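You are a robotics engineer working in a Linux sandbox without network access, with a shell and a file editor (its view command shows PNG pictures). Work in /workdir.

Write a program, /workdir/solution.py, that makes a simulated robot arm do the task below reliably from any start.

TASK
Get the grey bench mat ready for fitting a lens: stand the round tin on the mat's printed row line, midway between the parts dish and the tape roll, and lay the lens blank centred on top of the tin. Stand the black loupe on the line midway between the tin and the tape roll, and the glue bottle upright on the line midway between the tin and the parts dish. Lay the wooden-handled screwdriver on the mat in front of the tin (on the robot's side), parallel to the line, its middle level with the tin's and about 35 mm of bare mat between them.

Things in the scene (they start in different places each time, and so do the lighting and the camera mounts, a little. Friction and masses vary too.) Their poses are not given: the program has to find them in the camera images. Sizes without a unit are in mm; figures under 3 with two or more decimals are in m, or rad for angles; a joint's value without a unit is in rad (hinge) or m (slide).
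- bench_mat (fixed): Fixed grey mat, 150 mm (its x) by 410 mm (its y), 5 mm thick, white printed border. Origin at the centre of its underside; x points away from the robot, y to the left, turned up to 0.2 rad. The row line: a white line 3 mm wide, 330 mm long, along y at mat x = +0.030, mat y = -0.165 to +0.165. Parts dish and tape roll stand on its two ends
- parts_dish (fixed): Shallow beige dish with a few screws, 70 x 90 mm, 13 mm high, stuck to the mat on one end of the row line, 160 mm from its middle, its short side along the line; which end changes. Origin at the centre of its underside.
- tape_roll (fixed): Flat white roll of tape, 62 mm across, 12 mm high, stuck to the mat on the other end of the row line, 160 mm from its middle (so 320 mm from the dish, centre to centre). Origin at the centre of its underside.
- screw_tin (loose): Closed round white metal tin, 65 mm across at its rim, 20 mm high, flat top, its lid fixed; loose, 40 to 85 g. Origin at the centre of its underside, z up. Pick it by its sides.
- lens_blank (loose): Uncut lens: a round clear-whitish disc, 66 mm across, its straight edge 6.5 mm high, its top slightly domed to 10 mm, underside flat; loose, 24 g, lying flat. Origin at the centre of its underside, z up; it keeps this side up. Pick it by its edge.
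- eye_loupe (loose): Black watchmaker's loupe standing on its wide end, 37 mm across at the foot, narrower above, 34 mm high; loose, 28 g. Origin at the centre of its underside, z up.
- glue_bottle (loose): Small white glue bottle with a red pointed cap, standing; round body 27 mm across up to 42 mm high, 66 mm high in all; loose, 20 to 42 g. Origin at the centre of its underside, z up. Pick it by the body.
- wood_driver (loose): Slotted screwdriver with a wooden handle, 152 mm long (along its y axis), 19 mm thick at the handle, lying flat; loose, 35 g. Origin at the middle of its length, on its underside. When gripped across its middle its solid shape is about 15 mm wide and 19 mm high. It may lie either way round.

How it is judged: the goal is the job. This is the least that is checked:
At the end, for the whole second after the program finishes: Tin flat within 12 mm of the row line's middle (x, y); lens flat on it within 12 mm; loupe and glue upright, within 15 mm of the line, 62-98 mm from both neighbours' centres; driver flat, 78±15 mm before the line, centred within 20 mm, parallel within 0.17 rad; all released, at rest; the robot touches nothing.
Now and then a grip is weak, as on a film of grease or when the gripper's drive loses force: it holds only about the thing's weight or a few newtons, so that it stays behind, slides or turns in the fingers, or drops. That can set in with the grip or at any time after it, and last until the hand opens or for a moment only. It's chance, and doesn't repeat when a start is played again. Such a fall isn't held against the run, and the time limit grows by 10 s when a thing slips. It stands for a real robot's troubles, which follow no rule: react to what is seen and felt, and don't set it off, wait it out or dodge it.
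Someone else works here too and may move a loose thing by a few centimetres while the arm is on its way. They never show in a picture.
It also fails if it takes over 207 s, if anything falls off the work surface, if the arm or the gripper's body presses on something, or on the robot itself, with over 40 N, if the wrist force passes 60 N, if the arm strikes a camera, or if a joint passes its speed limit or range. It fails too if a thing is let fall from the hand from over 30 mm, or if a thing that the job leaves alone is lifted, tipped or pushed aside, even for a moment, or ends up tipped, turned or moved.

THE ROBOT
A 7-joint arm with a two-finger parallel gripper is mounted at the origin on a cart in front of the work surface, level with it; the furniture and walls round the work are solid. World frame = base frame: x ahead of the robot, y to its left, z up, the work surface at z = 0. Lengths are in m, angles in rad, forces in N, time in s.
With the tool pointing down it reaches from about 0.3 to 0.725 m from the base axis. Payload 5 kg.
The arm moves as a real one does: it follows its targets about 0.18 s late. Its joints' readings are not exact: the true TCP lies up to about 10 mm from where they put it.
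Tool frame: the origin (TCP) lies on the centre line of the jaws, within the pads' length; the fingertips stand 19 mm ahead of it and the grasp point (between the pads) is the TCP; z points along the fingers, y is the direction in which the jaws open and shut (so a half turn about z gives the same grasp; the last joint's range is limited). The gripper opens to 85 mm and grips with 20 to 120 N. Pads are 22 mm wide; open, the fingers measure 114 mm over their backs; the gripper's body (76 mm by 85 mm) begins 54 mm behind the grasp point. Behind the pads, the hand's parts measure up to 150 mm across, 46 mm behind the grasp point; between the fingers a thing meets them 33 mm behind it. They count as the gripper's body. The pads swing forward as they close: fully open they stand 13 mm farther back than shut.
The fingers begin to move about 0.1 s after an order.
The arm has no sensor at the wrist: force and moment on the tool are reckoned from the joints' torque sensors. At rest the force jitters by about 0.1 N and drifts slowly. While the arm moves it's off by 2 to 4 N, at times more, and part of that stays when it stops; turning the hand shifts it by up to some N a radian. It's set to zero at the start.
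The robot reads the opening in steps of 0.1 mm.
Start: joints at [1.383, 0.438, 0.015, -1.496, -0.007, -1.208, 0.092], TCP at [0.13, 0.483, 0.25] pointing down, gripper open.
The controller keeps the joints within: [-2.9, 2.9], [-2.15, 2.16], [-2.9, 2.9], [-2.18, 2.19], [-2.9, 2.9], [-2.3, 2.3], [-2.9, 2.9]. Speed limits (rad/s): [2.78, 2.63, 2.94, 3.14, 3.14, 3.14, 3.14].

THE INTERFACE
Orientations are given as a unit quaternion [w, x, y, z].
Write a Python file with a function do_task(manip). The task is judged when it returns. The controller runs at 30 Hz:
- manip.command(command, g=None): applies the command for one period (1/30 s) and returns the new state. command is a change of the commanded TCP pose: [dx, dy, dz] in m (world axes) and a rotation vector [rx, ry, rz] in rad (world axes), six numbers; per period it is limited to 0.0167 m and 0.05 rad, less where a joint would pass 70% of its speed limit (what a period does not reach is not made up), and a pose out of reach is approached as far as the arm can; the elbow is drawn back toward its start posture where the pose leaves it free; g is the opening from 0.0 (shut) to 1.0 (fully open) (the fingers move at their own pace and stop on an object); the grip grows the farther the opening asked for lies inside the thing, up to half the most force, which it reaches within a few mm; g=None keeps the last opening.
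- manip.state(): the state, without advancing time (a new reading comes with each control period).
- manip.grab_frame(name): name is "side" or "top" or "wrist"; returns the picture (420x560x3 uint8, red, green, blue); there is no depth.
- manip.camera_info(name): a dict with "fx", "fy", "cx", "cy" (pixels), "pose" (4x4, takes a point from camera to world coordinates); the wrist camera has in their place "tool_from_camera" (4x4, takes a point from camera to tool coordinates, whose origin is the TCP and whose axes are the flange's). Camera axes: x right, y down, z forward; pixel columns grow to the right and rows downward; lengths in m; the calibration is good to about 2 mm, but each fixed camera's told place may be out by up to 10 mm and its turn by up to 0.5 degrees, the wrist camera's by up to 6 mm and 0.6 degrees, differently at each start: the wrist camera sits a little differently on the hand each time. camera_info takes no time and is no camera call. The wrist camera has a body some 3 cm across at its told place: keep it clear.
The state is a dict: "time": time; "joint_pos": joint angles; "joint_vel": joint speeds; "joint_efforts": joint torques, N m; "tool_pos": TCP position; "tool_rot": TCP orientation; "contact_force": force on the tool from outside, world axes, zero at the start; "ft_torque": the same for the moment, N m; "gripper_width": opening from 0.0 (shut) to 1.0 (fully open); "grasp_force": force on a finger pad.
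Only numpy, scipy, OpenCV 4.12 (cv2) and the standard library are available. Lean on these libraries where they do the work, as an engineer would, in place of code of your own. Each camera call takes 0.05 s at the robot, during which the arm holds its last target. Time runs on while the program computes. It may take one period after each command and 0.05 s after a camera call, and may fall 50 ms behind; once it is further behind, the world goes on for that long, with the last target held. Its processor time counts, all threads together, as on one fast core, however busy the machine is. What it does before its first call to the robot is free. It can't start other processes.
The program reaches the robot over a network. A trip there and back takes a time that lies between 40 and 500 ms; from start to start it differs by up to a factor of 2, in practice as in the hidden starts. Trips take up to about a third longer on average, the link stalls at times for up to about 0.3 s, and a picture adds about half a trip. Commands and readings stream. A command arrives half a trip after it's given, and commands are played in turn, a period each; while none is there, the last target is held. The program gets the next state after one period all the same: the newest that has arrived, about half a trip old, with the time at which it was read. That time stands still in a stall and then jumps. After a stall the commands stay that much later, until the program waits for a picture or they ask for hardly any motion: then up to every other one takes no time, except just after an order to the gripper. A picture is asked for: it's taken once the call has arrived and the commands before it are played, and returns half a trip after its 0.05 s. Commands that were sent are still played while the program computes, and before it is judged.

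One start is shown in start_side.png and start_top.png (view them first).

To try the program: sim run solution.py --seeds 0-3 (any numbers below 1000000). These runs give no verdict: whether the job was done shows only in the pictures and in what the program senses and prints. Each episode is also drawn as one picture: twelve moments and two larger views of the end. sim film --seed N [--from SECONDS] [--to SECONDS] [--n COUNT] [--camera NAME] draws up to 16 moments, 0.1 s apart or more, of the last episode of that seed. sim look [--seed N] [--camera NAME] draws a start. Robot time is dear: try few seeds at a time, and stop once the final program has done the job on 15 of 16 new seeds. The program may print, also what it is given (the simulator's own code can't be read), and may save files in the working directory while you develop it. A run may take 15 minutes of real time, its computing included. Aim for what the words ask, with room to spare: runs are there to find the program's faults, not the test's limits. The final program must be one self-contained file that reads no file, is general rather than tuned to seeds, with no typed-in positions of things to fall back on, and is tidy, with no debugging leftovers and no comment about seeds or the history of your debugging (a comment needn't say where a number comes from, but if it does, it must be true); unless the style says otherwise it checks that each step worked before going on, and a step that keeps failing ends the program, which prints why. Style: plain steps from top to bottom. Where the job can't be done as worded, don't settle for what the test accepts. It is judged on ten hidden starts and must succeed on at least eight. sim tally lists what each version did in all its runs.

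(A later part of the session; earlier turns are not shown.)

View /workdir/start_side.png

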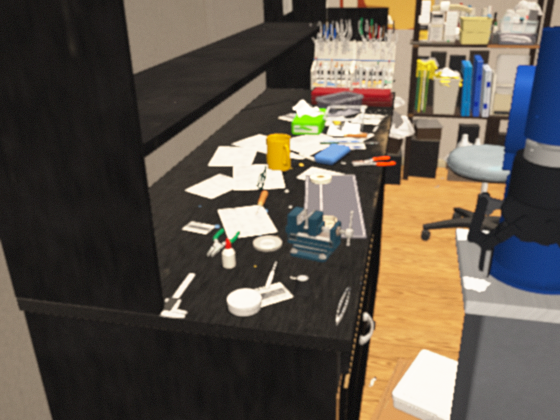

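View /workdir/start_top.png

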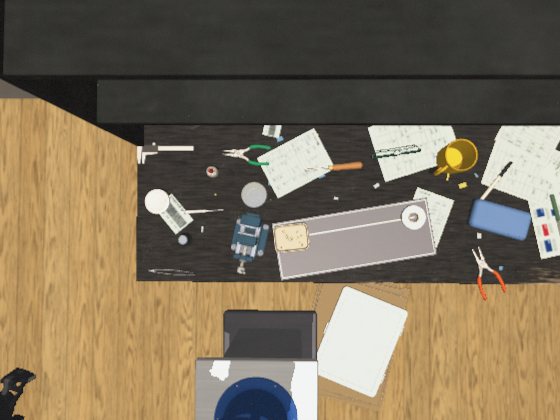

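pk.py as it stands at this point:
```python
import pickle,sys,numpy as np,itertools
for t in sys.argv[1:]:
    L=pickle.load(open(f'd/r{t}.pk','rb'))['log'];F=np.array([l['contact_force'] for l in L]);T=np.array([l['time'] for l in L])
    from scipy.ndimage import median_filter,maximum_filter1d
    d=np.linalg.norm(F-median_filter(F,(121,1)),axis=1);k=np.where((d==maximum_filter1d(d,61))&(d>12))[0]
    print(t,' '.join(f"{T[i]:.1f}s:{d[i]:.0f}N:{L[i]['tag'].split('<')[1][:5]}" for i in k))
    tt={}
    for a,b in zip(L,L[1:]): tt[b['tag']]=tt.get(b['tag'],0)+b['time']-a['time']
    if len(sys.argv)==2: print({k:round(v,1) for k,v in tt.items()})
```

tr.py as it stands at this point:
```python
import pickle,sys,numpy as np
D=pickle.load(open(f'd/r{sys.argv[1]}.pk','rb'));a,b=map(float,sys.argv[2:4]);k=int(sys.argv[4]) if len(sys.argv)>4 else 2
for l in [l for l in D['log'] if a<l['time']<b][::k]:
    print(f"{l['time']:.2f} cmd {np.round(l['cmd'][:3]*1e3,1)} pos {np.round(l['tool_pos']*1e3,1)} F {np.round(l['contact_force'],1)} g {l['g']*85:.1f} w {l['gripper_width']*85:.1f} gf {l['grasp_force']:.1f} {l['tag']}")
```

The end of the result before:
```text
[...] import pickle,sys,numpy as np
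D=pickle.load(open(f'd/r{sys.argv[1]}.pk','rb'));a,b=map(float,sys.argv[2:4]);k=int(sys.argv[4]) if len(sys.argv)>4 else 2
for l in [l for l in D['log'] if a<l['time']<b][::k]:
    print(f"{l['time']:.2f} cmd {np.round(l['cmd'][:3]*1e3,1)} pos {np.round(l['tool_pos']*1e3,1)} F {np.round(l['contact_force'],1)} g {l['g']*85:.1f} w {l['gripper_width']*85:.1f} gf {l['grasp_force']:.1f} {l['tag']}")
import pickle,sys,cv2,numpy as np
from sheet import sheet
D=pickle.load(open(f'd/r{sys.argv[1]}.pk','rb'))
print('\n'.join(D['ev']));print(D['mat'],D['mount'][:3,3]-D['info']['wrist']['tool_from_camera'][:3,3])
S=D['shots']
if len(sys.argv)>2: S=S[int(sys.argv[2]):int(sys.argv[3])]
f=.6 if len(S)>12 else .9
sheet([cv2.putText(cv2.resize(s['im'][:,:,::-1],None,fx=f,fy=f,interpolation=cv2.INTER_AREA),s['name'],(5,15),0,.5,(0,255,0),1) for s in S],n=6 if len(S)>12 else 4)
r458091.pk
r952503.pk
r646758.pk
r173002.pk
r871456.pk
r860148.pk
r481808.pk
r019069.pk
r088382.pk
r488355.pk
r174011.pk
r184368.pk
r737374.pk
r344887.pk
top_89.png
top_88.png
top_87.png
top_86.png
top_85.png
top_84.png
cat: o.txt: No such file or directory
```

```bash
cd /workdir && python3 pk.py 458091 952503 646758 173002 871456 860148 481808 019069 088382 488355 174011 184368 737374 344887; python3 - <<'P'
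import pickle
D=pickle.load(open('d/r458091.pk','rb'))
print('\n'.join(e for e in D['ev'] if 'measure' not in e))
P
ls -t *.txt | head -3
```

```text
458091 15.1s:33N:measu 22.8s:23N:lift 42.7s:34N:open 53.1s:14N:lift 61.9s:25N:open 72.3s:15N:run_u 75.5s:15N:lift 84.4s:35N:open 104.2s:21N:g 114.9s:21N:lift
952503 14.3s:22N:measu 21.5s:18N:lift 31.7s:35N:open 51.6s:15N:open 60.6s:22N:lift 70.0s:21N:lift 91.9s:21N:lift 103.0s:13N:open 124.3s:19N:open
646758 14.3s:36N:follo 22.1s:25N:wait 40.3s:19N:follo 48.8s:28N:creep 58.7s:20N:follo 61.6s:19N:follo 75.8s:27N:follo 78.2s:39N:follo 106.0s:27N:wait 116.2s:21N:follo 126.6s:25N:wait
173002 14.3s:23N:measu 20.9s:26N:lift 29.6s:33N:open 39.3s:15N:lift 47.5s:24N:g 58.3s:13N:run_u 60.9s:17N:lift 74.3s:15N:open 81.9s:13N:g 84.7s:29N:lift 95.1s:27N:open 101.1s:29N:lift 108.1s:15N:g 125.7s:18N:open 146.6s:26N:open
871456 14.4s:23N:follo 30.5s:25N:creep 51.7s:13N:wait 59.0s:22N:wait 68.8s:18N:follo 84.7s:33N:follo 92.0s:17N:creep 105.9s:19N:follo 115.8s:15N:wait 126.0s:24N:follo 139.2s:27N:follo 146.7s:19N:wait
860148 13.9s:23N:follo 21.3s:12N:wait 49.6s:21N:follo 58.5s:15N:creep 89.9s:22N:follo 112.7s:15N:follo
481808 13.6s:39N:measu 20.5s:12N:lift 28.6s:17N:open 46.2s:24N:open 65.9s:24N:open 75.8s:24N:lift 85.7s:30N:open 96.5s:21N:g 99.5s:19N:lift 110.1s:21N:g
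019069 13.6s:44N:measu 20.7s:13N:lift 47.4s:36N:open 58.2s:22N:run_u 61.6s:28N:lift 71.6s:24N:g 81.9s:23N:lift 92.1s:24N:lift 101.6s:30N:open 112.1s:24N:lift 124.3s:27N:g
088382 14.6s:45N:measu 30.5s:12N:g 40.1s:19N:lift 49.5s:23N:g 59.7s:20N:lift 69.7s:31N:open 80.2s:21N:lift 89.0s:26N:open 101.1s:12N:run_u 104.0s:25N:lift 115.0s:29N:open
488355 14.0s:47N:measu 21.3s:13N:lift 29.8s:40N:open 49.0s:31N:open 69.2s:17N:g 78.9s:19N:lift 88.7s:27N:open 99.5s:12N:run_u 102.0s:22N:lift 111.8s:22N:open
174011 15.1s:40N:measu 23.3s:12N:lift 32.3s:37N:open 52.6s:34N:open 72.0s:28N:open 82.2s:13N:lift 91.6s:24N:g 104.5s:14N:run_u 107.1s:23N:lift 118.0s:21N:open
184368 17.3s:34N:measu 28.0s:18N:settl 66.5s:21N:open 80.3s:40N:lift 92.8s:16N:open 116.3s:57N:lift 128.2s:17N:g 142.6s:19N:settl 154.7s:26N:open
737374 13.0s:42N:measu 33.4s:14N:g 55.9s:26N:open 67.3s:14N:settl 69.4s:18N:grip 106.4s:23N:open 119.0s:35N:grip 131.8s:25N:open
344887 13.9s:50N:measu 53.6s:17N:open 65.5s:35N:grip 75.6s:37N:grip 85.6s:29N:g 98.6s:30N:grip 120.0s:31N:pick 122.3s:37N:grip 134.7s:24N:open
  14.7 #3 creep_down [0.0032] -> 0.0163
  17.9 #4 error ['driver'] -> 26.4438
  21.4 #5 creep_down [0.0304] -> None
  22.3 #5 pinch [0.0152] -> True
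  24.1 #6 sag ['', 'driver'] -> 0.002
  25.5 #6 say ['the driver slipped from the fingers'] -> None
  27.9 #7 error ['driver'] -> 26.6523
  31.5 #8 creep_down [0.0305] -> None
  32.3 #8 pinch [0.0152] -> True
  34.2 #9 sag ['', 'driver'] -> 0.002
  37.2 #10 sag ['', 'driver'] -> 0.002
  42.6 #10 creep_down [0.0278] -> 0.0345
  45.1 #11 error ['driver'] -> 0.198
  45.1 #11 say ['the driver is in place'] -> None
  48.0 #12 error ['tin'] -> 63.0971
  51.8 #13 creep_down [0.0238] -> None
  52.6 #13 pinch [0.062] -> True
  54.4 #14 sag ['', 'tin'] -> 0.0023
  58.8 #15 sag ['', 'tin'] -> 0
  61.9 #15 creep_down [0.0218] -> 0.0293
  64.4 #16 error ['tin'] -> 0.2396
  64.4 #16 say ['the tin is in place'] -> None
  66.8 #17 error ['lens'] -> inf
  66.8 #17 error ['tin'] -> 0.2396
  72.3 #18 creep_down [0.0033] -> 0.0124
  73.6 #18 run_up [0.0201] -> None
  75.0 #18 pinch [0.0653] -> True
  76.8 #19 sag ['', 'lens'] -> 0.002
  80.2 #20 sag ['', 'lens'] -> 0.002
  84.0 #20 creep_down [0.037] -> 0.0466
  86.5 #21 error ['lens'] -> 0.1581
  86.5 #21 say ['the lens is in place'] -> None
  89.3 #22 error ['loupe'] -> 77.2459
  92.9 #23 creep_down [0.0285] -> None
  93.8 #23 pinch [0.0352] -> True
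  95.5 #24 sag ['', 'loupe'] -> 0
 100.7 #25 sag ['', 'loupe'] -> 0.001
 104.3 #25 creep_down [0.0265] -> 0.0348
 106.8 #26 error ['loupe'] -> 0.3487
 106.8 #26 say ['the loupe is in place'] -> None
 110.2 #27 error ['glue'] -> 67.2673
 113.8 #28 creep_down [0.0443] -> None
 114.6 #28 pinch [0.0268] -> True
 116.4 #29 sag ['', 'glue'] -> 0.0036
 120.8 #30 sag ['', 'glue'] -> 0.0034
 125.4 #30 creep_down [0.0423] -> 0.0493
 127.7 #31 error ['glue'] -> 0.2911
 127.7 #31 say ['the glue is in place'] -> None
 131.0 #32 say ['done: everything is in place'] -> None
out.txt
o1.txt
```

```bash
cd /workdir && python3 tr.py 458091 41.0 43.5 1; echo; python3 tr.py 458091 83.2 85 1; echo;  python3 tr.py 458091 13.9 15.6 1
```

```text
41.02 cmd [ 420.8 -280.4   35.9] pos [ 421.4 -279.8   37.8] F [3.1 0.9 0.8] g 6.6 w 12.3 gf 60.2 creep_down<g
41.04 cmd [ 420.8 -280.4   35.9] pos [ 421.4 -279.8   37.8] F [3.1 0.9 0.8] g 6.6 w 12.3 gf 60.2 creep_down<g
41.08 cmd [ 420.8 -280.4   35.9] pos [ 421.4 -279.8   37.8] F [3.1 0.8 0.9] g 6.6 w 12.3 gf 60.2 creep_down<g
41.12 cmd [ 420.8 -280.4   35.9] pos [ 421.5 -279.8   37.8] F [3.1 0.7 0.9] g 6.6 w 12.3 gf 60.2 creep_down<g
41.16 cmd [ 420.8 -280.4   35.9] pos [ 421.5 -279.9   37.8] F [2.7 0.7 0.9] g 6.6 w 12.3 gf 60.2 creep_down<g
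41.19 cmd [ 420.8 -280.4   35.9] pos [ 421.5 -279.9   37.7] F [2.8 0.6 0.7] g 6.6 w 12.3 gf 60.2 creep_down<g
41.22 cmd [ 420.8 -280.4   35.9] pos [ 421.4 -279.8   37.7] F [2.6 0.7 1.1] g 6.6 w 12.3 gf 60.2 creep_down<g
41.25 cmd [ 420.8 -280.4   35.8] pos [ 421.3 -279.8   37.6] F [2.4 1.1 0.8] g 6.6 w 12.3 gf 60.2 creep_down<g
41.28 cmd [ 420.8 -280.4   35.8] pos [ 421.2 -279.7   37.5] F [2.6 0.9 1.1] g 6.6 w 12.3 gf 60.2 creep_down<g
41.32 cmd [ 420.8 -280.4   35.7] pos [ 421.1 -279.7   37.3] F [3.1 0.8 1. ] g 6.6 w 12.3 gf 60.2 creep_down<g
41.36 cmd [ 420.8 -280.4   35.6] pos [ 421.1 -279.7   37. ] F [2.8 1.1 0.9] g 6.6 w 12.3 gf 60.2 creep_down<g
41.39 cmd [ 420.8 -280.4   35.4] pos [ 421.  -279.7   36.8] F [3.  1.4 1.1] g 6.6 w 12.3 gf 60.2 creep_down<g
41.43 cmd [ 420.8 -280.4   35.2] pos [ 420.9 -279.6   36.5] F [3.1 1.3 1. ] g 6.6 w 12.3 gf 60.2 creep_down<g
41.46 cmd [ 420.8 -280.4   35. ] pos [ 420.9 -279.6   36.3] F [3.1 1.7 0.7] g 6.6 w 12.3 gf 60.2 creep_down<g
41.48 cmd [ 420.8 -280.4   34.8] pos [ 420.9 -279.6   36.3] F [3.1 1.4 0.6] g 6.6 w 12.3 gf 60.2 creep_down<g
41.51 cmd [ 420.8 -280.4   34.6] pos [ 420.9 -279.6   36.2] F [3.2 1.3 0.7] g 6.6 w 12.3 gf 60.2 creep_down<g
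41.54 cmd [ 420.8 -280.4   34.4] pos [ 420.9 -279.6   36.1] F [3.3 1.3 0.9] g 6.6 w 12.3 gf 60.2 creep_down<g
41.58 cmd [ 420.8 -280.4   34.3] pos [ 420.9 -279.6   36.1] F [3.4 1.4 0.8] g 6.6 w 12.3 gf 60.2 creep_down<g
41.60 cmd [ 420.8 -280.4   34.2] pos [ 420.9 -279.6   36.1] F [3.5 1.4 0.7] g 6.6 w 12.3 gf 60.2 creep_down<g
41.63 cmd [ 420.8 -280.4   34.2] pos [ 420.9 -279.6   36.1] F [3.4 1.5 0.7] g 6.6 w 12.3 gf 60.2 creep_down<g
41.70 cmd [ 420.8 -280.4   34.2] pos [ 420.9 -279.7   36.1] F [3.6 1.6 0.7] g 6.6 w 12.3 gf 60.2 creep_down<g
41.73 cmd [ 420.8 -280.4   34.2] pos [ 421.  -279.7   36.1] F [3.6 1.6 0.9] g 6.6 w 12.3 gf 60.2 creep_down<g
41.76 cmd [ 420.8 -280.4   34.2] pos [ 421.  -279.8   36.1] F [3.6 1.4 0.7] g 6.6 w 12.3 gf 60.2 creep_down<g
41.77 cmd [ 420.8 -280.4   34.2] pos [ 421.  -279.8   36.1] F [3.6 1.  0.7] g 6.6 w 12.3 gf 60.2 creep_down<g
41.81 cmd [ 420.8 -280.4   34.2] pos [ 421.  -280.    36.1] F [3.6 1.5 0.7] g 6.6 w 12.3 gf 60.2 creep_down<g
41.86 cmd [ 420.8 -280.4   34.2] pos [ 421.  -280.2   36.1] F [3.5 1.7 0.9] g 6.6 w 12.3 gf 60.2 creep_down<g
41.89 cmd [ 420.8 -280.4   34.2] pos [ 421.1 -280.3   36.1] F [3.4 1.8 0.9] g 6.6 w 12.3 gf 60.2 creep_down<g
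41.92 cmd [ 420.8 -280.4   34.2] pos [ 421.1 -280.4   36. ] F [3.1 1.8 0.8] g 6.6 w 12.3 gf 60.2 creep_down<g
41.95 cmd [ 420.8 -280.4   34.2] pos [ 421.  -280.4   35.8] F [2.9 1.9 0.7] g 6.6 w 12.3 gf 60.2 creep_down<g
41.99 cmd [ 420.8 -280.4   34.1] pos [ 421.  -280.4   35.4] F [2.6 1.7 0.5] g 6.6 w 12.3 gf 60.2 creep_down<g
42.02 cmd [ 420.8 -280.4   33.9] pos [ 420.9 -280.3   35.1] F [2.3 1.2 0.7] g 6.6 w 12.3 gf 60.2 creep_down<g
42.06 cmd [ 420.8 -280.4   33.7] pos [ 420.9 -280.3   34.9] F [3.  1.5 2.7] g 6.6 w 12.3 gf 60.4 creep_down<g
42.09 cmd [ 420.8 -280.4   33.5] pos [ 420.9 -280.3   34.7] F [2.9 1.9 4.2] g 6.6 w 12.3 gf 60.6 creep_down<g
42.09 cmd [ 420.8 -280.4   33.3] pos [ 420.9 -280.3   34.7] F [2.9 1.9 4.2] g 6.6 w 12.3 gf 60.6 creep_down<g
42.12 cmd [ 420.8 -280.4   33.1] pos [ 420.9 -280.3   34.7] F [3. 2. 5.] g 6.6 w 12.3 gf 60.7 creep_down<g
42.15 cmd [ 420.8 -280.4   32.9] pos [ 420.9 -280.3   34.6] F [3.2 2.2 5.3] g 6.6 w 12.3 gf 60.8 creep_down<g
42.23 cmd [ 420.8 -280.4   32.8] pos [ 420.9 -280.3   34.6] F [3.4 2.5 5.5] g 6.6 w 12.3 gf 60.8 creep_down<g
42.27 cmd [ 420.8 -280.4   32.7] pos [ 420.9 -280.3   34.6] F [3.4 2.4 5.4] g 6.6 w 12.3 gf 60.8 creep_down<g
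42.30 cmd [ 420.8 -280.4   32.7] pos [ 420.9 -280.3   34.6] F [3.5 2.5 5.4] g 6.6 w 12.3 gf 60.8 creep_down<g
42.33 cmd [ 420.8 -280.4   32.7] pos [ 420.9 -280.3   34.6] F [3.4 2.5 5.5] g 6.6 w 12.3 gf 60.8 creep_down<g
42.35 cmd [ 420.8 -280.4   32.7] pos [ 420.9 -280.3   34.6] F [3.4 2.5 5.4] g 6.6 w 12.3 gf 60.8 creep_down<g
42.38 cmd [ 420.8 -280.4   32.7] pos [ 420.9 -280.3   34.6] F [3.4 2.5 5.5] g 6.6 w 12.3 gf 60.8 creep_down<g
42.40 cmd [ 420.8 -280.4   32.7] pos [ 420.9 -280.3   34.6] F [3.5 2.5 5.5] g 6.6 w 12.3 gf 60.8 creep_down<g
42.42 cmd [ 420.8 -280.4   32.7] pos [ 420.9 -280.3   34.6] F [3.5 2.5 5.5] g 6.6 w 12.3 gf 60.8 creep_down<g
42.45 cmd [ 420.8 -280.4   32.7] pos [ 420.9 -280.3   34.6] F [3.5 2.5 5.4] g 6.6 w 12.3 gf 60.8 creep_down<g
42.52 cmd [ 420.8 -280.4   32.7] pos [ 421.2 -280.5   34.6] F [2.7 2.6 5.1] g 6.6 w 12.3 gf 60.7 creep_down<g
42.57 cmd [ 420.8 -280.4   32.7] pos [ 421.4 -280.7   34.6] F [2.7 3.3 5.8] g 6.6 w 12.3 gf 60.7 creep_down<g
42.60 cmd [ 420.8 -280.4   32.7] pos [ 421.4 -280.8   34.5] F [2.8 4.  7.2] g 6.6 w 12.3 gf 61.0 creep_down<g
42.63 cmd [ 420.8 -280.4   32.7] pos [ 421.4 -280.8   34.3] F [ 2.6  6.1 16.1] g 6.6 w 12.3 gf 61.9 creep_down<g
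42.67 cmd [ 420.8 -280.4   35.5] pos [ 421.4 -280.8   34.2] F [ 2.6  7.8 30.3] g 43.2 w 12.3 gf 63.6 wait<open
42.70 cmd [ 420.8 -280.4   35.5] pos [ 421.3 -280.8   34.2] F [ 2.6  8.2 34.9] g 43.2 w 12.3 gf 64.1 wait<open
42.72 cmd [ 420.8 -280.4   35.5] pos [ 421.3 -280.8   34.2] F [ 2.6  8.1 34.4] g 43.2 w 12.3 gf 64.1 wait<open
42.75 cmd [ 420.8 -280.4   35.5] pos [ 421.3 -280.8   34.2] F [ 2.6  8.1 34.5] g 43.2 w 12.3 gf 64.1 wait<open
42.79 cmd [ 420.8 -280.4   35.5] pos [ 421.3 -280.8   34.2] F [ 2.7  8.1 34.6] g 43.2 w 12.3 gf 64.1 wait<open
42.83 cmd [ 420.8 -280.4   35.5] pos [ 421.3 -280.8   34.2] F [ 2.6  8.1 34.5] g 43.2 w 12.3 gf 64.1 wait<open
42.84 cmd [ 420.8 -280.4   35.5] pos [ 421.3 -280.8   34.2] F [ 2.6  8.1 34.5] g 43.2 w 12.3 gf 64.1 wait<open
42.88 cmd [ 420.8 -280.4   35.5] pos [ 421.3 -280.8   34.2] F [ 2.6  8.1 34.6] g 43.2 w 12.3 gf 64.1 wait<open
42.91 cmd [ 420.8 -280.4   35.5] pos [ 421.3 -280.8   34.2] F [ 2.6  8.1 34.6] g 43.2 w 12.3 gf 64.1 wait<open
42.94 cmd [ 420.8 -280.4   35.5] pos [ 421.3 -280.8   34.2] F [ 2.6  8.1 34.5] g 43.2 w 12.3 gf 64.1 wait<open
42.99 cmd [ 420.8 -280.4   35.5] pos [ 421.3 -280.8   34.2] F [ 2.6  8.1 34.5] g 43.2 w 12.3 gf 64.1 wait<open
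43.02 cmd [ 420.8 -280.4   35.5] pos [ 421.3 -280.8   34.2] F [ 2.6  8.  34.4] g 43.2 w 12.3 gf 64.1 wait<open
43.03 cmd [ 420.8 -280.4   35.5] pos [ 421.3 -280.8   34.2] F [ 2.6  8.1 34.5] g 43.2 w 12.3 gf 64.1 wait<open
43.07 cmd [ 420.8 -280.4   35.5] pos [ 421.3 -280.8   34.2] F [ 2.6  8.1 34.6] g 43.2 w 12.3 gf 64.1 wait<open
43.12 cmd [ 420.8 -280.4   35.5] pos [ 421.1 -280.7   34. ] F [3.3 1.4 2.6] g 43.2 w 18.2 gf 0.0 wait<open
43.15 cmd [ 420.8 -280.4   35.5] pos [ 420.9 -280.6   33.9] F [2.3 2.2 1.8] g 43.2 w 23.0 gf 0.0 wait<open
43.19 cmd [ 420.8 -280.4   35.5] pos [ 420.8 -280.5   33.8] F [2.2 2.6 1.7] g 43.2 w 29.2 gf 0.0 wait<open
43.23 cmd [ 420.8 -280.4   35.5] pos [ 420.8 -280.5   33.8] F [2.5 2.6 2.1] g 43.2 w 34.2 gf 0.0 wait<open
43.26 cmd [ 420.8 -280.4   35.5] pos [ 420.8 -280.5   33.8] F [2.4 2.5 1.9] g 43.2 w 39.1 gf 0.0 wait<open
43.27 cmd [ 420.8 -280.4   35.5] pos [ 420.8 -280.5   33.8] F [2.6 2.4 2. ] g 43.2 w 41.6 gf 0.0 wait<open
43.31 cmd [ 420.8 -280.4   35.5] pos [ 420.8 -280.5   33.8] F [2.4 2.4 2. ] g 43.2 w 43.0 gf 0.0 follow<move
43.34 cmd [ 420.8 -280.4   35.6] pos [ 420.8 -280.5   33.8] F [2.5 2.5 1.9] g 43.2 w 43.1 gf 0.0 follow<move
43.38 cmd [ 420.8 -280.4   35.9] pos [ 420.8 -280.5   33.8] F [2.6 2.5 1.9] g 43.2 w 43.2 gf 0.0 follow<move
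43.42 cmd [ 420.8 -280.4   36.5] pos [ 420.8 -280.5   33.8] F [2.5 2.5 1.9] g 43.2 w 43.2 gf 0.0 follow<move
43.45 cmd [ 420.8 -280.4   37.5] pos [ 420.8 -280.5   33.8] F [2.5 2.6 1.9] g 43.2 w 43.2 gf 0.0 follow<move

83.22 cmd [ 501.5 -263.2   46.5] pos [ 501.4 -262.8   48.2] F [1.9 2.3 0.7] g 56.4 w 61.3 gf 65.0 creep_down<g
83.25 cmd [ 501.5 -263.2   46.4] pos [ 501.4 -262.8   48.1] F [1.9 2.3 0.7] g 56.4 w 61.3 gf 65.0 creep_down<g
83.28 cmd [ 501.5 -263.2   46.3] pos [ 501.4 -262.8   48. ] F [2.1 2.1 0.6] g 56.4 w 61.3 gf 65.0 creep_down<g
83.31 cmd [ 501.5 -263.2   46.2] pos [ 501.4 -262.8   47.9] F [2.1 2.  1. ] g 56.4 w 61.3 gf 65.0 creep_down<g
83.34 cmd [ 501.5 -263.2   46.1] pos [ 501.4 -262.8   47.9] F [2.1 2.  0.9] g 56.4 w 61.3 gf 65.0 creep_down<g
83.38 cmd [ 501.5 -263.2   46. ] pos [ 501.5 -262.8   47.8] F [2.  2.1 1. ] g 56.4 w 61.3 gf 65.0 creep_down<g
83.42 cmd [ 501.5 -263.2   46. ] pos [ 501.5 -262.8   47.7] F [2.1 1.9 1.2] g 56.4 w 61.3 gf 65.0 creep_down<g
83.43 cmd [ 501.5 -263.2   45.9] pos [ 501.5 -262.8   47.6] F [2.  1.9 1.3] g 56.4 w 61.3 gf 65.0 creep_down<g
83.47 cmd [ 501.5 -263.2   45.8] pos [ 501.5 -262.8   47.6] F [2.  1.9 1.5] g 56.4 w 61.3 gf 65.0 creep_down<g
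83.52 cmd [ 501.5 -263.2   45.7] pos [ 501.5 -262.8   47.4] F [1.8 1.9 1.4] g 56.4 w 61.3 gf 65.0 creep_down<g
83.55 cmd [ 501.5 -263.2   45.7] pos [ 501.6 -262.9   47.4] F [1.9 1.8 1.5] g 56.4 w 61.3 gf 65.0 creep_down<g
83.58 cmd [ 501.5 -263.2   45.5] pos [ 501.6 -262.9   47.3] F [1.9 1.8 1.3] g 56.4 w 61.3 gf 65.0 creep_down<g
83.62 cmd [ 501.5 -263.2   45.5] pos [ 501.6 -262.9   47.2] F [2.  1.6 1.4] g 56.4 w 61.3 gf 65.0 creep_down<g
83.64 cmd [ 501.5 -263.2   45.4] pos [ 501.6 -262.9   47.2] F [1.9 1.9 1.2] g 56.4 w 61.3 gf 65.0 creep_down<g
83.67 cmd [ 501.5 -263.2   45.3] pos [ 501.6 -262.9   47.1] F [2.  1.6 1.3] g 56.4 w 61.3 gf 65.0 creep_down<g
83.72 cmd [ 501.5 -263.2   45.3] pos [ 501.6 -262.9   47. ] F [2.  1.7 1.4] g 56.4 w 61.3 gf 65.0 creep_down<g
83.76 cmd [ 501.5 -263.2   45.2] pos [ 501.6 -262.9   46.9] F [2.  1.8 1.1] g 56.4 w 61.3 gf 65.0 creep_down<g
83.79 cmd [ 501.5 -263.2   45.1] pos [ 501.7 -262.9   46.9] F [2.2 1.9 1.1] g 56.4 w 61.3 gf 65.0 creep_down<g
83.82 cmd [ 501.5 -263.2   45. ] pos [ 501.7 -262.9   46.8] F [2.1 1.8 1.1] g 56.4 w 61.3 gf 65.0 creep_down<g
83.85 cmd [ 501.5 -263.2   45. ] pos [ 501.7 -262.9   46.8] F [2.  2.  1.1] g 56.4 w 61.3 gf 65.0 creep_down<g
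83.88 cmd [ 501.5 -263.2   44.9] pos [ 501.7 -262.9   46.7] F [2.1 2.1 1.1] g 56.4 w 61.3 gf 65.0 creep_down<g
83.91 cmd [ 501.5 -263.2   44.9] pos [ 501.7 -262.9   46.7] F [2.2 2.3 1.2] g 56.4 w 61.3 gf 65.0 creep_down<g
83.93 cmd [ 501.5 -263.2   44.8] pos [ 501.7 -262.9   46.6] F [1.8 2.5 3.9] g 56.4 w 61.4 gf 65.3 creep_down<g
83.96 cmd [ 501.5 -263.2   44.8] pos [ 501.7 -262.9   46.6] F [1.9 3.1 6.3] g 56.4 w 61.4 gf 65.6 creep_down<g
83.99 cmd [ 501.5 -263.2   44.7] pos [ 501.7 -262.9   46.6] F [1.4 3.5 8.4] g 56.4 w 61.4 gf 65.8 creep_down<g
84.04 cmd [ 501.5 -263.2   47.6] pos [ 501.7 -262.9   46.6] F [ 0.8  4.2 11.4] g 85.0 w 61.4 gf 66.2 wait<open
84.08 cmd [ 501.5 -263.2   47.6] pos [ 501.7 -262.9   46.5] F [ 0.6  4.4 13.8] g 85.0 w 61.4 gf 66.5 wait<open
84.11 cmd [ 501.5 -263.2   47.6] pos [ 501.7 -262.9   46.5] F [ 0.5  4.9 15.9] g 85.0 w 61.4 gf 66.7 wait<open
84.15 cmd [ 501.5 -263.2   47.6] pos [ 501.7 -262.9   46.5] F [ 0.3  5.3 18.5] g 85.0 w 61.4 gf 67.0 wait<open
84.18 cmd [ 501.5 -263.2   47.6] pos [ 501.7 -262.9   46.5] F [-0.2  5.5 20.6] g 85.0 w 61.4 gf 67.3 wait<open
84.22 cmd [ 501.5 -263.2   47.6] pos [ 501.7 -263.    46.5] F [-0.3  5.9 22.6] g 85.0 w 61.4 gf 67.5 wait<open
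84.25 cmd [ 501.5 -263.2   47.6] pos [ 501.7 -262.9   46.4] F [-0.5  6.4 24.7] g 85.0 w 61.4 gf 67.7 wait<open
84.28 cmd [ 501.5 -263.2   47.6] pos [ 501.7 -263.    46.4] F [-0.7  6.7 26.7] g 85.0 w 61.4 gf 68.0 wait<open
84.31 cmd [ 501.5 -263.2   47.6] pos [ 501.7 -263.    46.4] F [-0.9  6.9 28.5] g 85.0 w 61.4 gf 68.1 wait<open
84.34 cmd [ 501.5 -263.2   47.6] pos [ 501.7 -263.    46.4] F [-1.3  7.3 30.3] g 85.0 w 61.4 gf 68.4 wait<open
84.39 cmd [ 501.5 -263.2   47.6] pos [ 501.7 -263.    46.4] F [-1.7  7.8 33.2] g 85.0 w 61.4 gf 68.7 wait<open
84.42 cmd [ 501.5 -263.2   47.6] pos [ 501.7 -263.    46.4] F [-2.1  8.3 34.8] g 85.0 w 61.4 gf 68.9 wait<open
84.43 cmd [ 501.5 -263.2   47.6] pos [ 501.7 -263.    46.4] F [-2.4  8.4 35.1] g 85.0 w 61.4 gf 68.9 wait<open
84.47 cmd [ 501.5 -263.2   47.6] pos [ 501.8 -263.    46.3] F [-1.6  7.9 34.8] g 85.0 w 61.4 gf 69.0 wait<open
84.53 cmd [ 501.5 -263.2   47.6] pos [ 501.8 -263.    46.3] F [3.2 1.7 2.3] g 85.0 w 66.0 gf 0.0 wait<open
84.56 cmd [ 501.5 -263.2   47.6] pos [ 501.6 -262.9   46.1] F [2.4 2.2 1. ] g 85.0 w 70.6 gf 0.0 wait<open
84.59 cmd [ 501.5 -263.2   47.6] pos [ 501.5 -262.8   46.1] F [2.3 2.7 1.1] g 85.0 w 75.1 gf 0.0 wait<open
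84.62 cmd [ 501.5 -263.2   47.6] pos [ 501.4 -262.7   46.1] F [2.3 2.6 1.2] g 85.0 w 78.4 gf 0.0 wait<open
84.64 cmd [ 501.5 -263.2   47.6] pos [ 501.4 -262.7   46.1] F [2.1 2.9 0.9] g 85.0 w 81.7 gf 0.0 wait<open
84.67 cmd [ 501.5 -263.2   47.6] pos [ 501.5 -262.7   46.3] F [2.2 2.8 1. ] g 85.0 w 84.6 gf 0.0 wait<open
84.72 cmd [ 501.5 -263.2   47.6] pos [ 501.7 -262.8   46.5] F [2.3 2.8 1.1] g 85.0 w 85.0 gf 0.0 follow<move
84.74 cmd [ 501.5 -263.2   47.7] pos [ 501.8 -262.9   46.7] F [1.9 2.6 1. ] g 85.0 w 85.0 gf 0.0 follow<move
84.76 cmd [ 501.5 -263.2   48. ] pos [ 501.9 -262.9   46.9] F [1.8 2.4 1.3] g 85.0 w 85.0 gf 0.0 follow<move
84.79 cmd [ 501.5 -263.2   48.6] pos [ 502.  -263.    47.2] F [1.8 2.5 1. ] g 85.0 w 85.0 gf 0.0 follow<move
84.86 cmd [ 501.5 -263.2   49.7] pos [ 502.2 -263.2   47.6] F [2.  2.5 0.9] g 85.0 w 85.0 gf 0.0 follow<move
84.87 cmd [ 501.5 -263.2   51.2] pos [ 502.2 -263.2   47.7] F [1.9 2.3 0.9] g 85.0 w 85.0 gf 0.0 follow<move
84.88 cmd [ 501.5 -263.2   53.3] pos [ 502.2 -263.2   47.7] F [1.9 2.5 1. ] g 85.0 w 85.0 gf 0.0 follow<move
84.92 cmd [ 501.5 -263.2   55.8] pos [ 502.3 -263.2   47.9] F [2.  2.6 1.1] g 85.0 w 85.0 gf 0.0 follow<move
84.97 cmd [ 501.5 -263.2   58.9] pos [ 502.3 -263.2   48. ] F [1.7 2.5 0.7] g 85.0 w 85.0 gf 0.0 follow<move

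13.91 cmd [ 459.4 -262.4   16. ] pos [ 459.7 -262.2   17.4] F [2.7 1.6 1.5] g 85.0 w 85.0 gf 0.0 creep_down<g
13.94 cmd [ 459.4 -262.4   16. ] pos [ 459.7 -262.2   17.4] F [2.8 1.8 1.5] g 85.0 w 85.0 gf 0.0 creep_down<g
13.97 cmd [ 459.4 -262.4   15.9] pos [ 459.7 -262.2   17.4] F [2.7 1.7 1.6] g 85.0 w 85.0 gf 0.0 creep_down<g
14.01 cmd [ 459.4 -262.4   15.9] pos [ 459.8 -262.2   17.3] F [2.7 1.5 1.4] g 85.0 w 85.0 gf 0.0 creep_down<g
14.04 cmd [ 459.4 -262.4   15.9] pos [ 459.8 -262.2   17.3] F [2.7 1.6 1.5] g 85.0 w 85.0 gf 0.0 creep_down<g
14.07 cmd [ 459.4 -262.4   15.8] pos [ 459.8 -262.2   17.3] F [2.7 1.4 1.6] g 85.0 w 85.0 gf 0.0 creep_down<g
14.11 cmd [ 459.4 -262.4   15.8] pos [ 459.8 -262.2   17.2] F [2.5 1.5 1.8] g 85.0 w 85.0 gf 0.0 creep_down<g
14.14 cmd [ 459.4 -262.4   15.8] pos [ 459.8 -262.2   17.2] F [2.5 1.3 1.9] g 85.0 w 85.0 gf 0.0 creep_down<g
14.17 cmd [ 459.4 -262.4   15.7] pos [ 459.8 -262.2   17.2] F [2.4 1.2 1.9] g 85.0 w 85.0 gf 0.0 creep_down<g
14.20 cmd [ 459.4 -262.4   15.7] pos [ 459.8 -262.2   17.1] F [2.3 1.4 1.9] g 85.0 w 85.0 gf 0.0 creep_down<g
14.25 cmd [ 459.4 -262.4   15.7] pos [ 459.8 -262.2   17.1] F [2.4 1.3 2.1] g 85.0 w 85.0 gf 0.0 creep_down<g
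14.28 cmd [ 459.4 -262.4   15.6] pos [ 459.8 -262.2   17.1] F [2.4 1.2 2.1] g 85.0 w 85.0 gf 0.0 creep_down<g
14.30 cmd [ 459.4 -262.4   15.6] pos [ 459.8 -262.2   17. ] F [2.3 1.2 2. ] g 85.0 w 85.0 gf 0.0 creep_down<g
14.33 cmd [ 459.4 -262.4   15.6] pos [ 459.8 -262.2   17. ] F [2.4 1.3 2.3] g 85.0 w 85.0 gf 0.0 creep_down<g
14.38 cmd [ 459.4 -262.4   15.5] pos [ 459.8 -262.2   17. ] F [2.5 1.4 2.3] g 85.0 w 85.0 gf 0.0 creep_down<g
14.41 cmd [ 459.4 -262.4   15.5] pos [ 459.8 -262.2   16.9] F [2.4 1.5 2.3] g 85.0 w 85.0 gf 0.0 creep_down<g
14.44 cmd [ 459.4 -262.4   15.5] pos [ 459.8 -262.2   16.9] F [2.4 1.5 2.4] g 85.0 w 85.0 gf 0.0 creep_down<g
14.48 cmd [ 459.4 -262.4   15.4] pos [ 459.8 -262.2   16.9] F [2.4 1.6 2.3] g 85.0 w 85.0 gf 0.0 creep_down<g
14.52 cmd [ 459.4 -262.4   15.4] pos [ 459.8 -262.2   16.8] F [2.5 1.6 2.2] g 85.0 w 85.0 gf 0.0 creep_down<g
14.54 cmd [ 459.4 -262.4   15.4] pos [ 459.8 -262.2   16.8] F [2.5 1.6 2.2] g 85.0 w 85.0 gf 0.0 creep_down<g
14.57 cmd [ 459.4 -262.4   15.3] pos [ 459.8 -262.2   16.8] F [2.5 1.8 2.4] g 85.0 w 85.0 gf 0.0 creep_down<g
14.62 cmd [ 459.4 -262.4   15.3] pos [ 459.8 -262.2   16.6] F [2.5 1.9 2.1] g 85.0 w 85.0 gf 0.0 creep_down<g
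14.65 cmd [ 459.4 -262.4   15.3] pos [ 459.7 -262.2   16.4] F [2.3 1.5 1.8] g 85.0 w 85.0 gf 0.1 creep_down<g
14.67 cmd [ 459.4 -262.4   15.1] pos [ 459.7 -262.2   16.3] F [2.7 1.9 7.3] g 85.0 w 85.0 gf 2.8 creep_down<g
14.70 cmd [ 459.4 -262.4   14.9] pos [ 459.7 -262.2   16.2] F [ 1.   4.1 19.7] g 85.0 w 85.0 gf 9.1 creep_down<g
14.74 cmd [ 459.4 -262.4   23.3] pos [ 459.7 -262.2   16.2] F [ 0.6  5.4 22.3] g 85.0 w 85.0 gf 10.2 follow<measure_mat
14.78 cmd [ 459.4 -262.4   23.4] pos [ 459.7 -262.2   16.2] F [ 0.3  5.3 22.9] g 85.0 w 85.0 gf 10.6 follow<measure_mat
14.82 cmd [ 459.4 -262.4   23.7] pos [ 459.7 -262.3   16.2] F [-0.3  5.7 23.5] g 85.0 w 85.0 gf 11.0 follow<measure_mat
14.84 cmd [ 459.4 -262.4   24.3] pos [ 459.7 -262.3   16.2] F [-0.8  5.8 24.2] g 85.0 w 85.0 gf 11.3 follow<measure_mat
14.88 cmd [ 459.4 -262.4   25.4] pos [ 459.7 -262.3   16.2] F [-1.1  6.1 24.9] g 85.0 w 85.0 gf 11.7 follow<measure_mat
14.92 cmd [ 459.4 -262.4   26.9] pos [ 459.7 -262.3   16.2] F [-1.6  6.5 26. ] g 85.0 w 85.0 gf 12.3 follow<measure_mat
14.94 cmd [ 459.4 -262.4   29. ] pos [ 459.7 -262.3   16.2] F [-2.   6.8 26.8] g 85.0 w 85.0 gf 12.6 follow<measure_mat
14.94 cmd [ 459.4 -262.4   31.5] pos [ 459.7 -262.3   16.2] F [-2.   6.8 26.8] g 85.0 w 85.0 gf 12.6 follow<measure_mat
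14.94 cmd [ 459.4 -262.4   34.6] pos [ 459.7 -262.3   16.2] F [-2.   6.8 26.8] g 85.0 w 85.0 gf 12.6 follow<measure_mat
15.03 cmd [ 459.4 -262.4   38.2] pos [ 459.7 -262.3   16.2] F [-3.9  7.7 30. ] g 85.0 w 85.0 gf 14.2 follow<measure_mat
15.07 cmd [ 459.4 -262.4   42.3] pos [ 459.7 -262.3   16.2] F [-4.1  8.1 30.9] g 85.0 w 85.0 gf 14.5 follow<measure_mat
15.09 cmd [ 459.4 -262.4   46.9] pos [ 459.7 -262.3   16.2] F [-4.3  8.4 31.5] g 85.0 w 85.0 gf 14.8 follow<measure_mat
15.12 cmd [ 459.4 -262.4   52. ] pos [ 459.7 -262.3   16.2] F [-4.7  8.6 32.1] g 85.0 w 85.0 gf 15.1 follow<measure_mat
15.18 cmd [ 459.4 -262.4   57.7] pos [ 459.8 -262.3   16.2] F [-4.8  8.6 30.3] g 85.0 w 85.0 gf 14.3 follow<measure_mat
15.21 cmd [ 459.4 -262.4   63.7] pos [ 459.7 -262.3   16.3] F [-1.9  5.5 11.3] g 85.0 w 85.0 gf 5.0 follow<measure_mat
15.25 cmd [ 459.4 -262.4   70.1] pos [ 459.7 -262.2   16.7] F [2.3 1.8 1.2] g 85.0 w 85.0 gf 0.0 follow<measure_mat
15.28 cmd [ 459.4 -262.4   76.7] pos [ 459.5 -262.    17.2] F [2.8 1.7 0.9] g 85.0 w 85.0 gf 0.0 follow<measure_mat
15.31 cmd [ 459.4 -262.4   83.2] pos [ 459.1 -261.8   17.8] F [ 3.3  1.6 -0.1] g 85.0 w 85.0 gf 0.0 follow<measure_mat
15.34 cmd [ 459.4 -262.4   89.6] pos [ 458.5 -261.4   18.8] F [2.2 1.6 0.6] g 85.0 w 85.0 gf 0.0 follow<measure_mat
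15.38 cmd [ 459.4 -262.4   95.7] pos [ 457.9 -261.1   20.3] F [2.5 1.1 0.1] g 85.0 w 85.0 gf 0.0 follow<measure_mat
15.41 cmd [ 459.4 -262.4  101.3] pos [ 457.5 -261.    22.4] F [2.5 2.3 0.4] g 85.0 w 85.0 gf 0.0 follow<measure_mat
15.44 cmd [ 459.4 -262.4  106.5] pos [ 457.2 -261.    25. ] F [2.5 1.8 0.1] g 85.0 w 85.0 gf 0.0 follow<measure_mat
15.48 cmd [ 459.4 -262.4  111.2] pos [ 456.8 -260.9   29. ] F [ 2.6  1.6 -0.4] g 85.0 w 85.0 gf 0.0 follow<measure_mat
15.52 cmd [ 459.4 -262.4  115.3] pos [ 456.4 -260.7   32.7] F [ 2.1  1.4 -0.1] g 85.0 w 85.0 gf 0.0 follow<measure_mat
15.54 cmd [ 459.4 -262.4  118.9] pos [ 456.  -260.5   35.8] F [1.6 1.7 0.3] g 85.0 w 85.0 gf 0.0 follow<measure_mat
15.57 cmd [ 459.4 -262.4  122.1] pos [ 455.6 -260.3   40.3] F [ 2.   1.3 -0.5] g 85.0 w 85.0 gf 0.0 follow<measure_mat
```

```bash
cd /workdir && python3 - <<'P'
import pickle,numpy as np
for t in ['458091','952503','173002','646758']:
    D=pickle.load(open(f'd/r{t}.pk','rb'));L=D['log']
    g=np.array([l['g'] for l in L])*85
    for i in np.where(np.abs(np.diff(g)+7)<0.05)[0]:
        a=L[i];b=L[i+40]
        pk=max(l['contact_force'][2] for l in L[i-45:i])
        print(t,f"{a['time']:.1f} pinch asked {g[i]:.1f} w {a['gripper_width']*85:.1f} gf {a['grasp_force']:.1f} Fz pk {pk:.1f} | tight w {b['gripper_width']*85:.1f} gf {b['grasp_force']:.1f} -> {b['gripper_width']*85+b['grasp_force']/18-1.2:.1f}")
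P
python3 tr.py 458091 74.5 77 2
```

```text
458091 23.2 pinch asked 13.6 w 13.9 gf 13.7 Fz pk 23.8 | tight w 13.7 gf 9.2 -> 13.0
458091 33.2 pinch asked 13.6 w 13.9 gf 15.0 Fz pk 10.3 | tight w 12.3 gf 60.2 -> 14.4
458091 53.5 pinch asked 60.3 w 60.5 gf 16.2 Fz pk 14.5 | tight w 58.7 gf 64.3 -> 61.1
458091 75.8 pinch asked 63.4 w 63.7 gf 16.6 Fz pk 15.1 | tight w 61.4 gf 65.0 -> 63.8
458091 94.6 pinch asked 33.2 w 33.4 gf 10.6 Fz pk 5.2 | tight w 30.8 gf 58.3 -> 32.8
458091 115.4 pinch asked 25.4 w 25.6 gf 17.5 Fz pk 22.2 | tight w 25.4 gf 23.9 -> 25.5
952503 22.3 pinch asked 13.5 w 13.8 gf 14.5 Fz pk 18.2 | tight w 12.3 gf 61.0 -> 14.4
952503 42.8 pinch asked 33.0 w 33.3 gf 11.3 Fz pk 2.3 | tight w 30.8 gf 57.6 -> 32.8
952503 61.1 pinch asked 60.9 w 61.0 gf 16.9 Fz pk 20.8 | tight w 60.7 gf 10.6 -> 60.0
952503 70.1 pinch asked 61.1 w 61.1 gf 15.2 Fz pk 20.6 | tight w 58.5 gf 63.8 -> 60.8
952503 92.2 pinch asked 63.4 w 63.6 gf 15.6 Fz pk 21.5 | tight w 61.4 gf 64.7 -> 63.8
952503 113.3 pinch asked 25.9 w 25.9 gf 15.7 Fz pk 6.6 | tight w 23.9 gf 58.2 -> 25.9
173002 21.5 pinch asked 14.0 w 14.1 gf 16.9 Fz pk 25.2 | tight w 12.5 gf 58.3 -> 14.5
173002 39.5 pinch asked 60.2 w 60.5 gf 19.2 Fz pk 14.9 | tight w 59.0 gf 66.2 -> 61.5
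173002 61.2 pinch asked 63.3 w 63.6 gf 17.0 Fz pk 16.2 | tight w 61.3 gf 64.6 -> 63.7
173002 85.0 pinch asked 63.3 w 63.6 gf 20.3 Fz pk 28.1 | tight w 61.4 gf 65.0 -> 63.8
173002 101.3 pinch asked 63.3 w 63.6 gf 21.4 Fz pk 27.8 | tight w 61.5 gf 65.1 -> 63.9
173002 117.8 pinch asked 32.7 w 33.0 gf 10.5 Fz pk 11.3 | tight w 30.3 gf 58.3 -> 32.4
173002 135.6 pinch asked 24.9 w 25.4 gf 23.7 Fz pk 9.7 | tight w 24.0 gf 58.9 -> 26.0
646758 22.3 pinch asked 13.3 w 13.7 gf 20.9 Fz pk 25.1 | tight w 12.3 gf 60.7 -> 14.4
646758 40.6 pinch asked 59.9 w 60.2 gf 22.0 Fz pk 19.4 | tight w 58.9 gf 65.2 -> 61.3
646758 62.0 pinch asked 63.1 w 63.4 gf 21.6 Fz pk 18.4 | tight w 61.4 gf 65.0 -> 63.8
646758 78.8 pinch asked 65.1 w 65.1 gf 0.3 Fz pk 37.5 | tight w 61.7 gf 65.1 -> 64.2
646758 96.2 pinch asked 33.1 w 33.3 gf 10.3 Fz pk 4.8 | tight w 30.5 gf 58.2 -> 32.6
646758 116.9 pinch asked 25.0 w 25.4 gf 21.5 Fz pk 21.3 | tight w 24.0 gf 58.9 -> 26.0
74.53 cmd [614.9   9.2  20.1] pos [615.2   9.2  20.8] F [1.5 3.5 1.6] g 63.8 w 85.0 gf 0.0 pinch<g
74.59 cmd [614.9   9.2  20.1] pos [615.2   9.2  20.8] F [1.4 3.8 1.6] g 63.8 w 83.6 gf 0.0 pinch<g
74.67 cmd [614.9   9.2  20.1] pos [615.1   9.5  20.8] F [1.3 4.  1. ] g 63.8 w 74.0 gf 0.0 pinch<g
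74.73 cmd [614.9   9.2  20.1] pos [615.1   9.5  20.8] F [1.2 3.8 0.6] g 63.8 w 69.3 gf 0.0 pinch<g
74.80 cmd [614.9   9.2  20.1] pos [615.1   9.5  20.8] F [1.1 3.8 0.6] g 63.8 w 67.7 gf 0.0 pinch<g
74.88 cmd [614.9   9.2  20.1] pos [615.    9.5  20.8] F [0.9 4.  0.6] g 63.8 w 65.9 gf 0.0 pinch<g
74.92 cmd [614.9   9.2  20.1] pos [615.    9.5  20.8] F [0.9 3.7 0.4] g 63.5 w 65.0 gf 0.0 pinch<g
75.01 cmd [614.9   9.2  20.1] pos [615.1   9.5  20.9] F [-0.5  5.5 14.4] g 63.4 w 64.0 gf 11.1 follow<lift
75.05 cmd [614.9   9.2  20.4] pos [615.1   9.5  20.9] F [-0.1  5.3 13.9] g 63.4 w 64.0 gf 11.2 follow<lift
75.12 cmd [614.9   9.2  21.6] pos [615.    9.5  20.9] F [ 0.8  5.2 12.9] g 63.4 w 64.0 gf 11.2 follow<lift
75.17 cmd [614.9   9.2  24.3] pos [615.    9.5  20.9] F [ 1.4  5.3 12.4] g 63.4 w 64.0 gf 11.2 follow<lift
75.27 cmd [614.9   9.2  28.4] pos [615.    9.5  21. ] F [ 2.2  5.2 11.6] g 63.4 w 64.0 gf 11.2 follow<lift
75.34 cmd [614.9   9.2  32.9] pos [615.    9.5  21. ] F [ 2.8  5.2 11. ] g 63.4 w 64.0 gf 11.2 follow<lift
75.40 cmd [614.9   9.2  36.7] pos [615.    9.5  21. ] F [ 3.   5.6 14.1] g 63.4 w 63.8 gf 14.8 follow<lift
75.47 cmd [614.9   9.2  38.9] pos [615.    9.5  21. ] F [ 3.4  5.5 15.1] g 63.4 w 63.7 gf 16.6 follow<lift
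75.53 cmd [614.9   9.2  39.9] pos [615.    9.5  21. ] F [ 4.1  5.2 14.6] g 63.4 w 63.7 gf 16.6 follow<lift
75.60 cmd [614.9   9.2  40.1] pos [615.    9.5  21. ] F [ 4.7  4.3 14.4] g 63.4 w 63.7 gf 16.6 wait<lift
75.67 cmd [614.9   9.2  40.1] pos [614.9   9.5  21. ] F [ 4.   2.4 12.1] g 63.4 w 63.7 gf 16.5 wait<lift
75.72 cmd [614.9   9.2  40.1] pos [614.3   9.7  21.5] F [ 1.3  3.7 -0.5] g 63.4 w 63.7 gf 16.5 wait<lift
75.78 cmd [614.9   9.2  40.1] pos [612.5   9.6  23.5] F [ 0.8  2.9 -0.6] g 63.4 w 63.7 gf 16.6 wait<lift
75.85 cmd [614.9   9.2  40.1] pos [611.5   9.3  27.5] F [ 0.6  2.7 -0.2] g 56.4 w 63.7 gf 16.6 wait<lift
75.93 cmd [614.9   9.2  40.1] pos [611.9   9.2  33.4] F [ 0.5  2.7 -0.1] g 56.4 w 63.7 gf 16.6 wait<lift
75.99 cmd [614.9   9.2  40.1] pos [613.2   9.2  36.9] F [1.6 2.5 0.7] g 56.4 w 63.7 gf 16.6 wait<lift
76.07 cmd [614.9   9.2  40.1] pos [614.6   9.2  39.6] F [1.  2.  0.3] g 56.4 w 63.7 gf 16.6 wait<look
76.13 cmd [614.9   9.2  40.1] pos [614.9   9.2  40.3] F [0.3 1.6 0.2] g 56.4 w 63.7 gf 16.6 wait<look
76.20 cmd [614.9   9.2  40.1] pos [614.8   9.2  40.3] F [ 0.4  1.7 -0.1] g 56.4 w 63.7 gf 16.6 wait<look
76.85 cmd [614.9   9.2  40.1] pos [615.    9.3  40.7] F [ 0.4  2.5 -0.1] g 56.4 w 61.4 gf 65.0 follow<carry
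76.92 cmd [614.9   9.2  40.3] pos [615.    9.3  40.7] F [ 0.5  2.5 -0.1] g 56.4 w 61.4 gf 65.0 follow<carry
```

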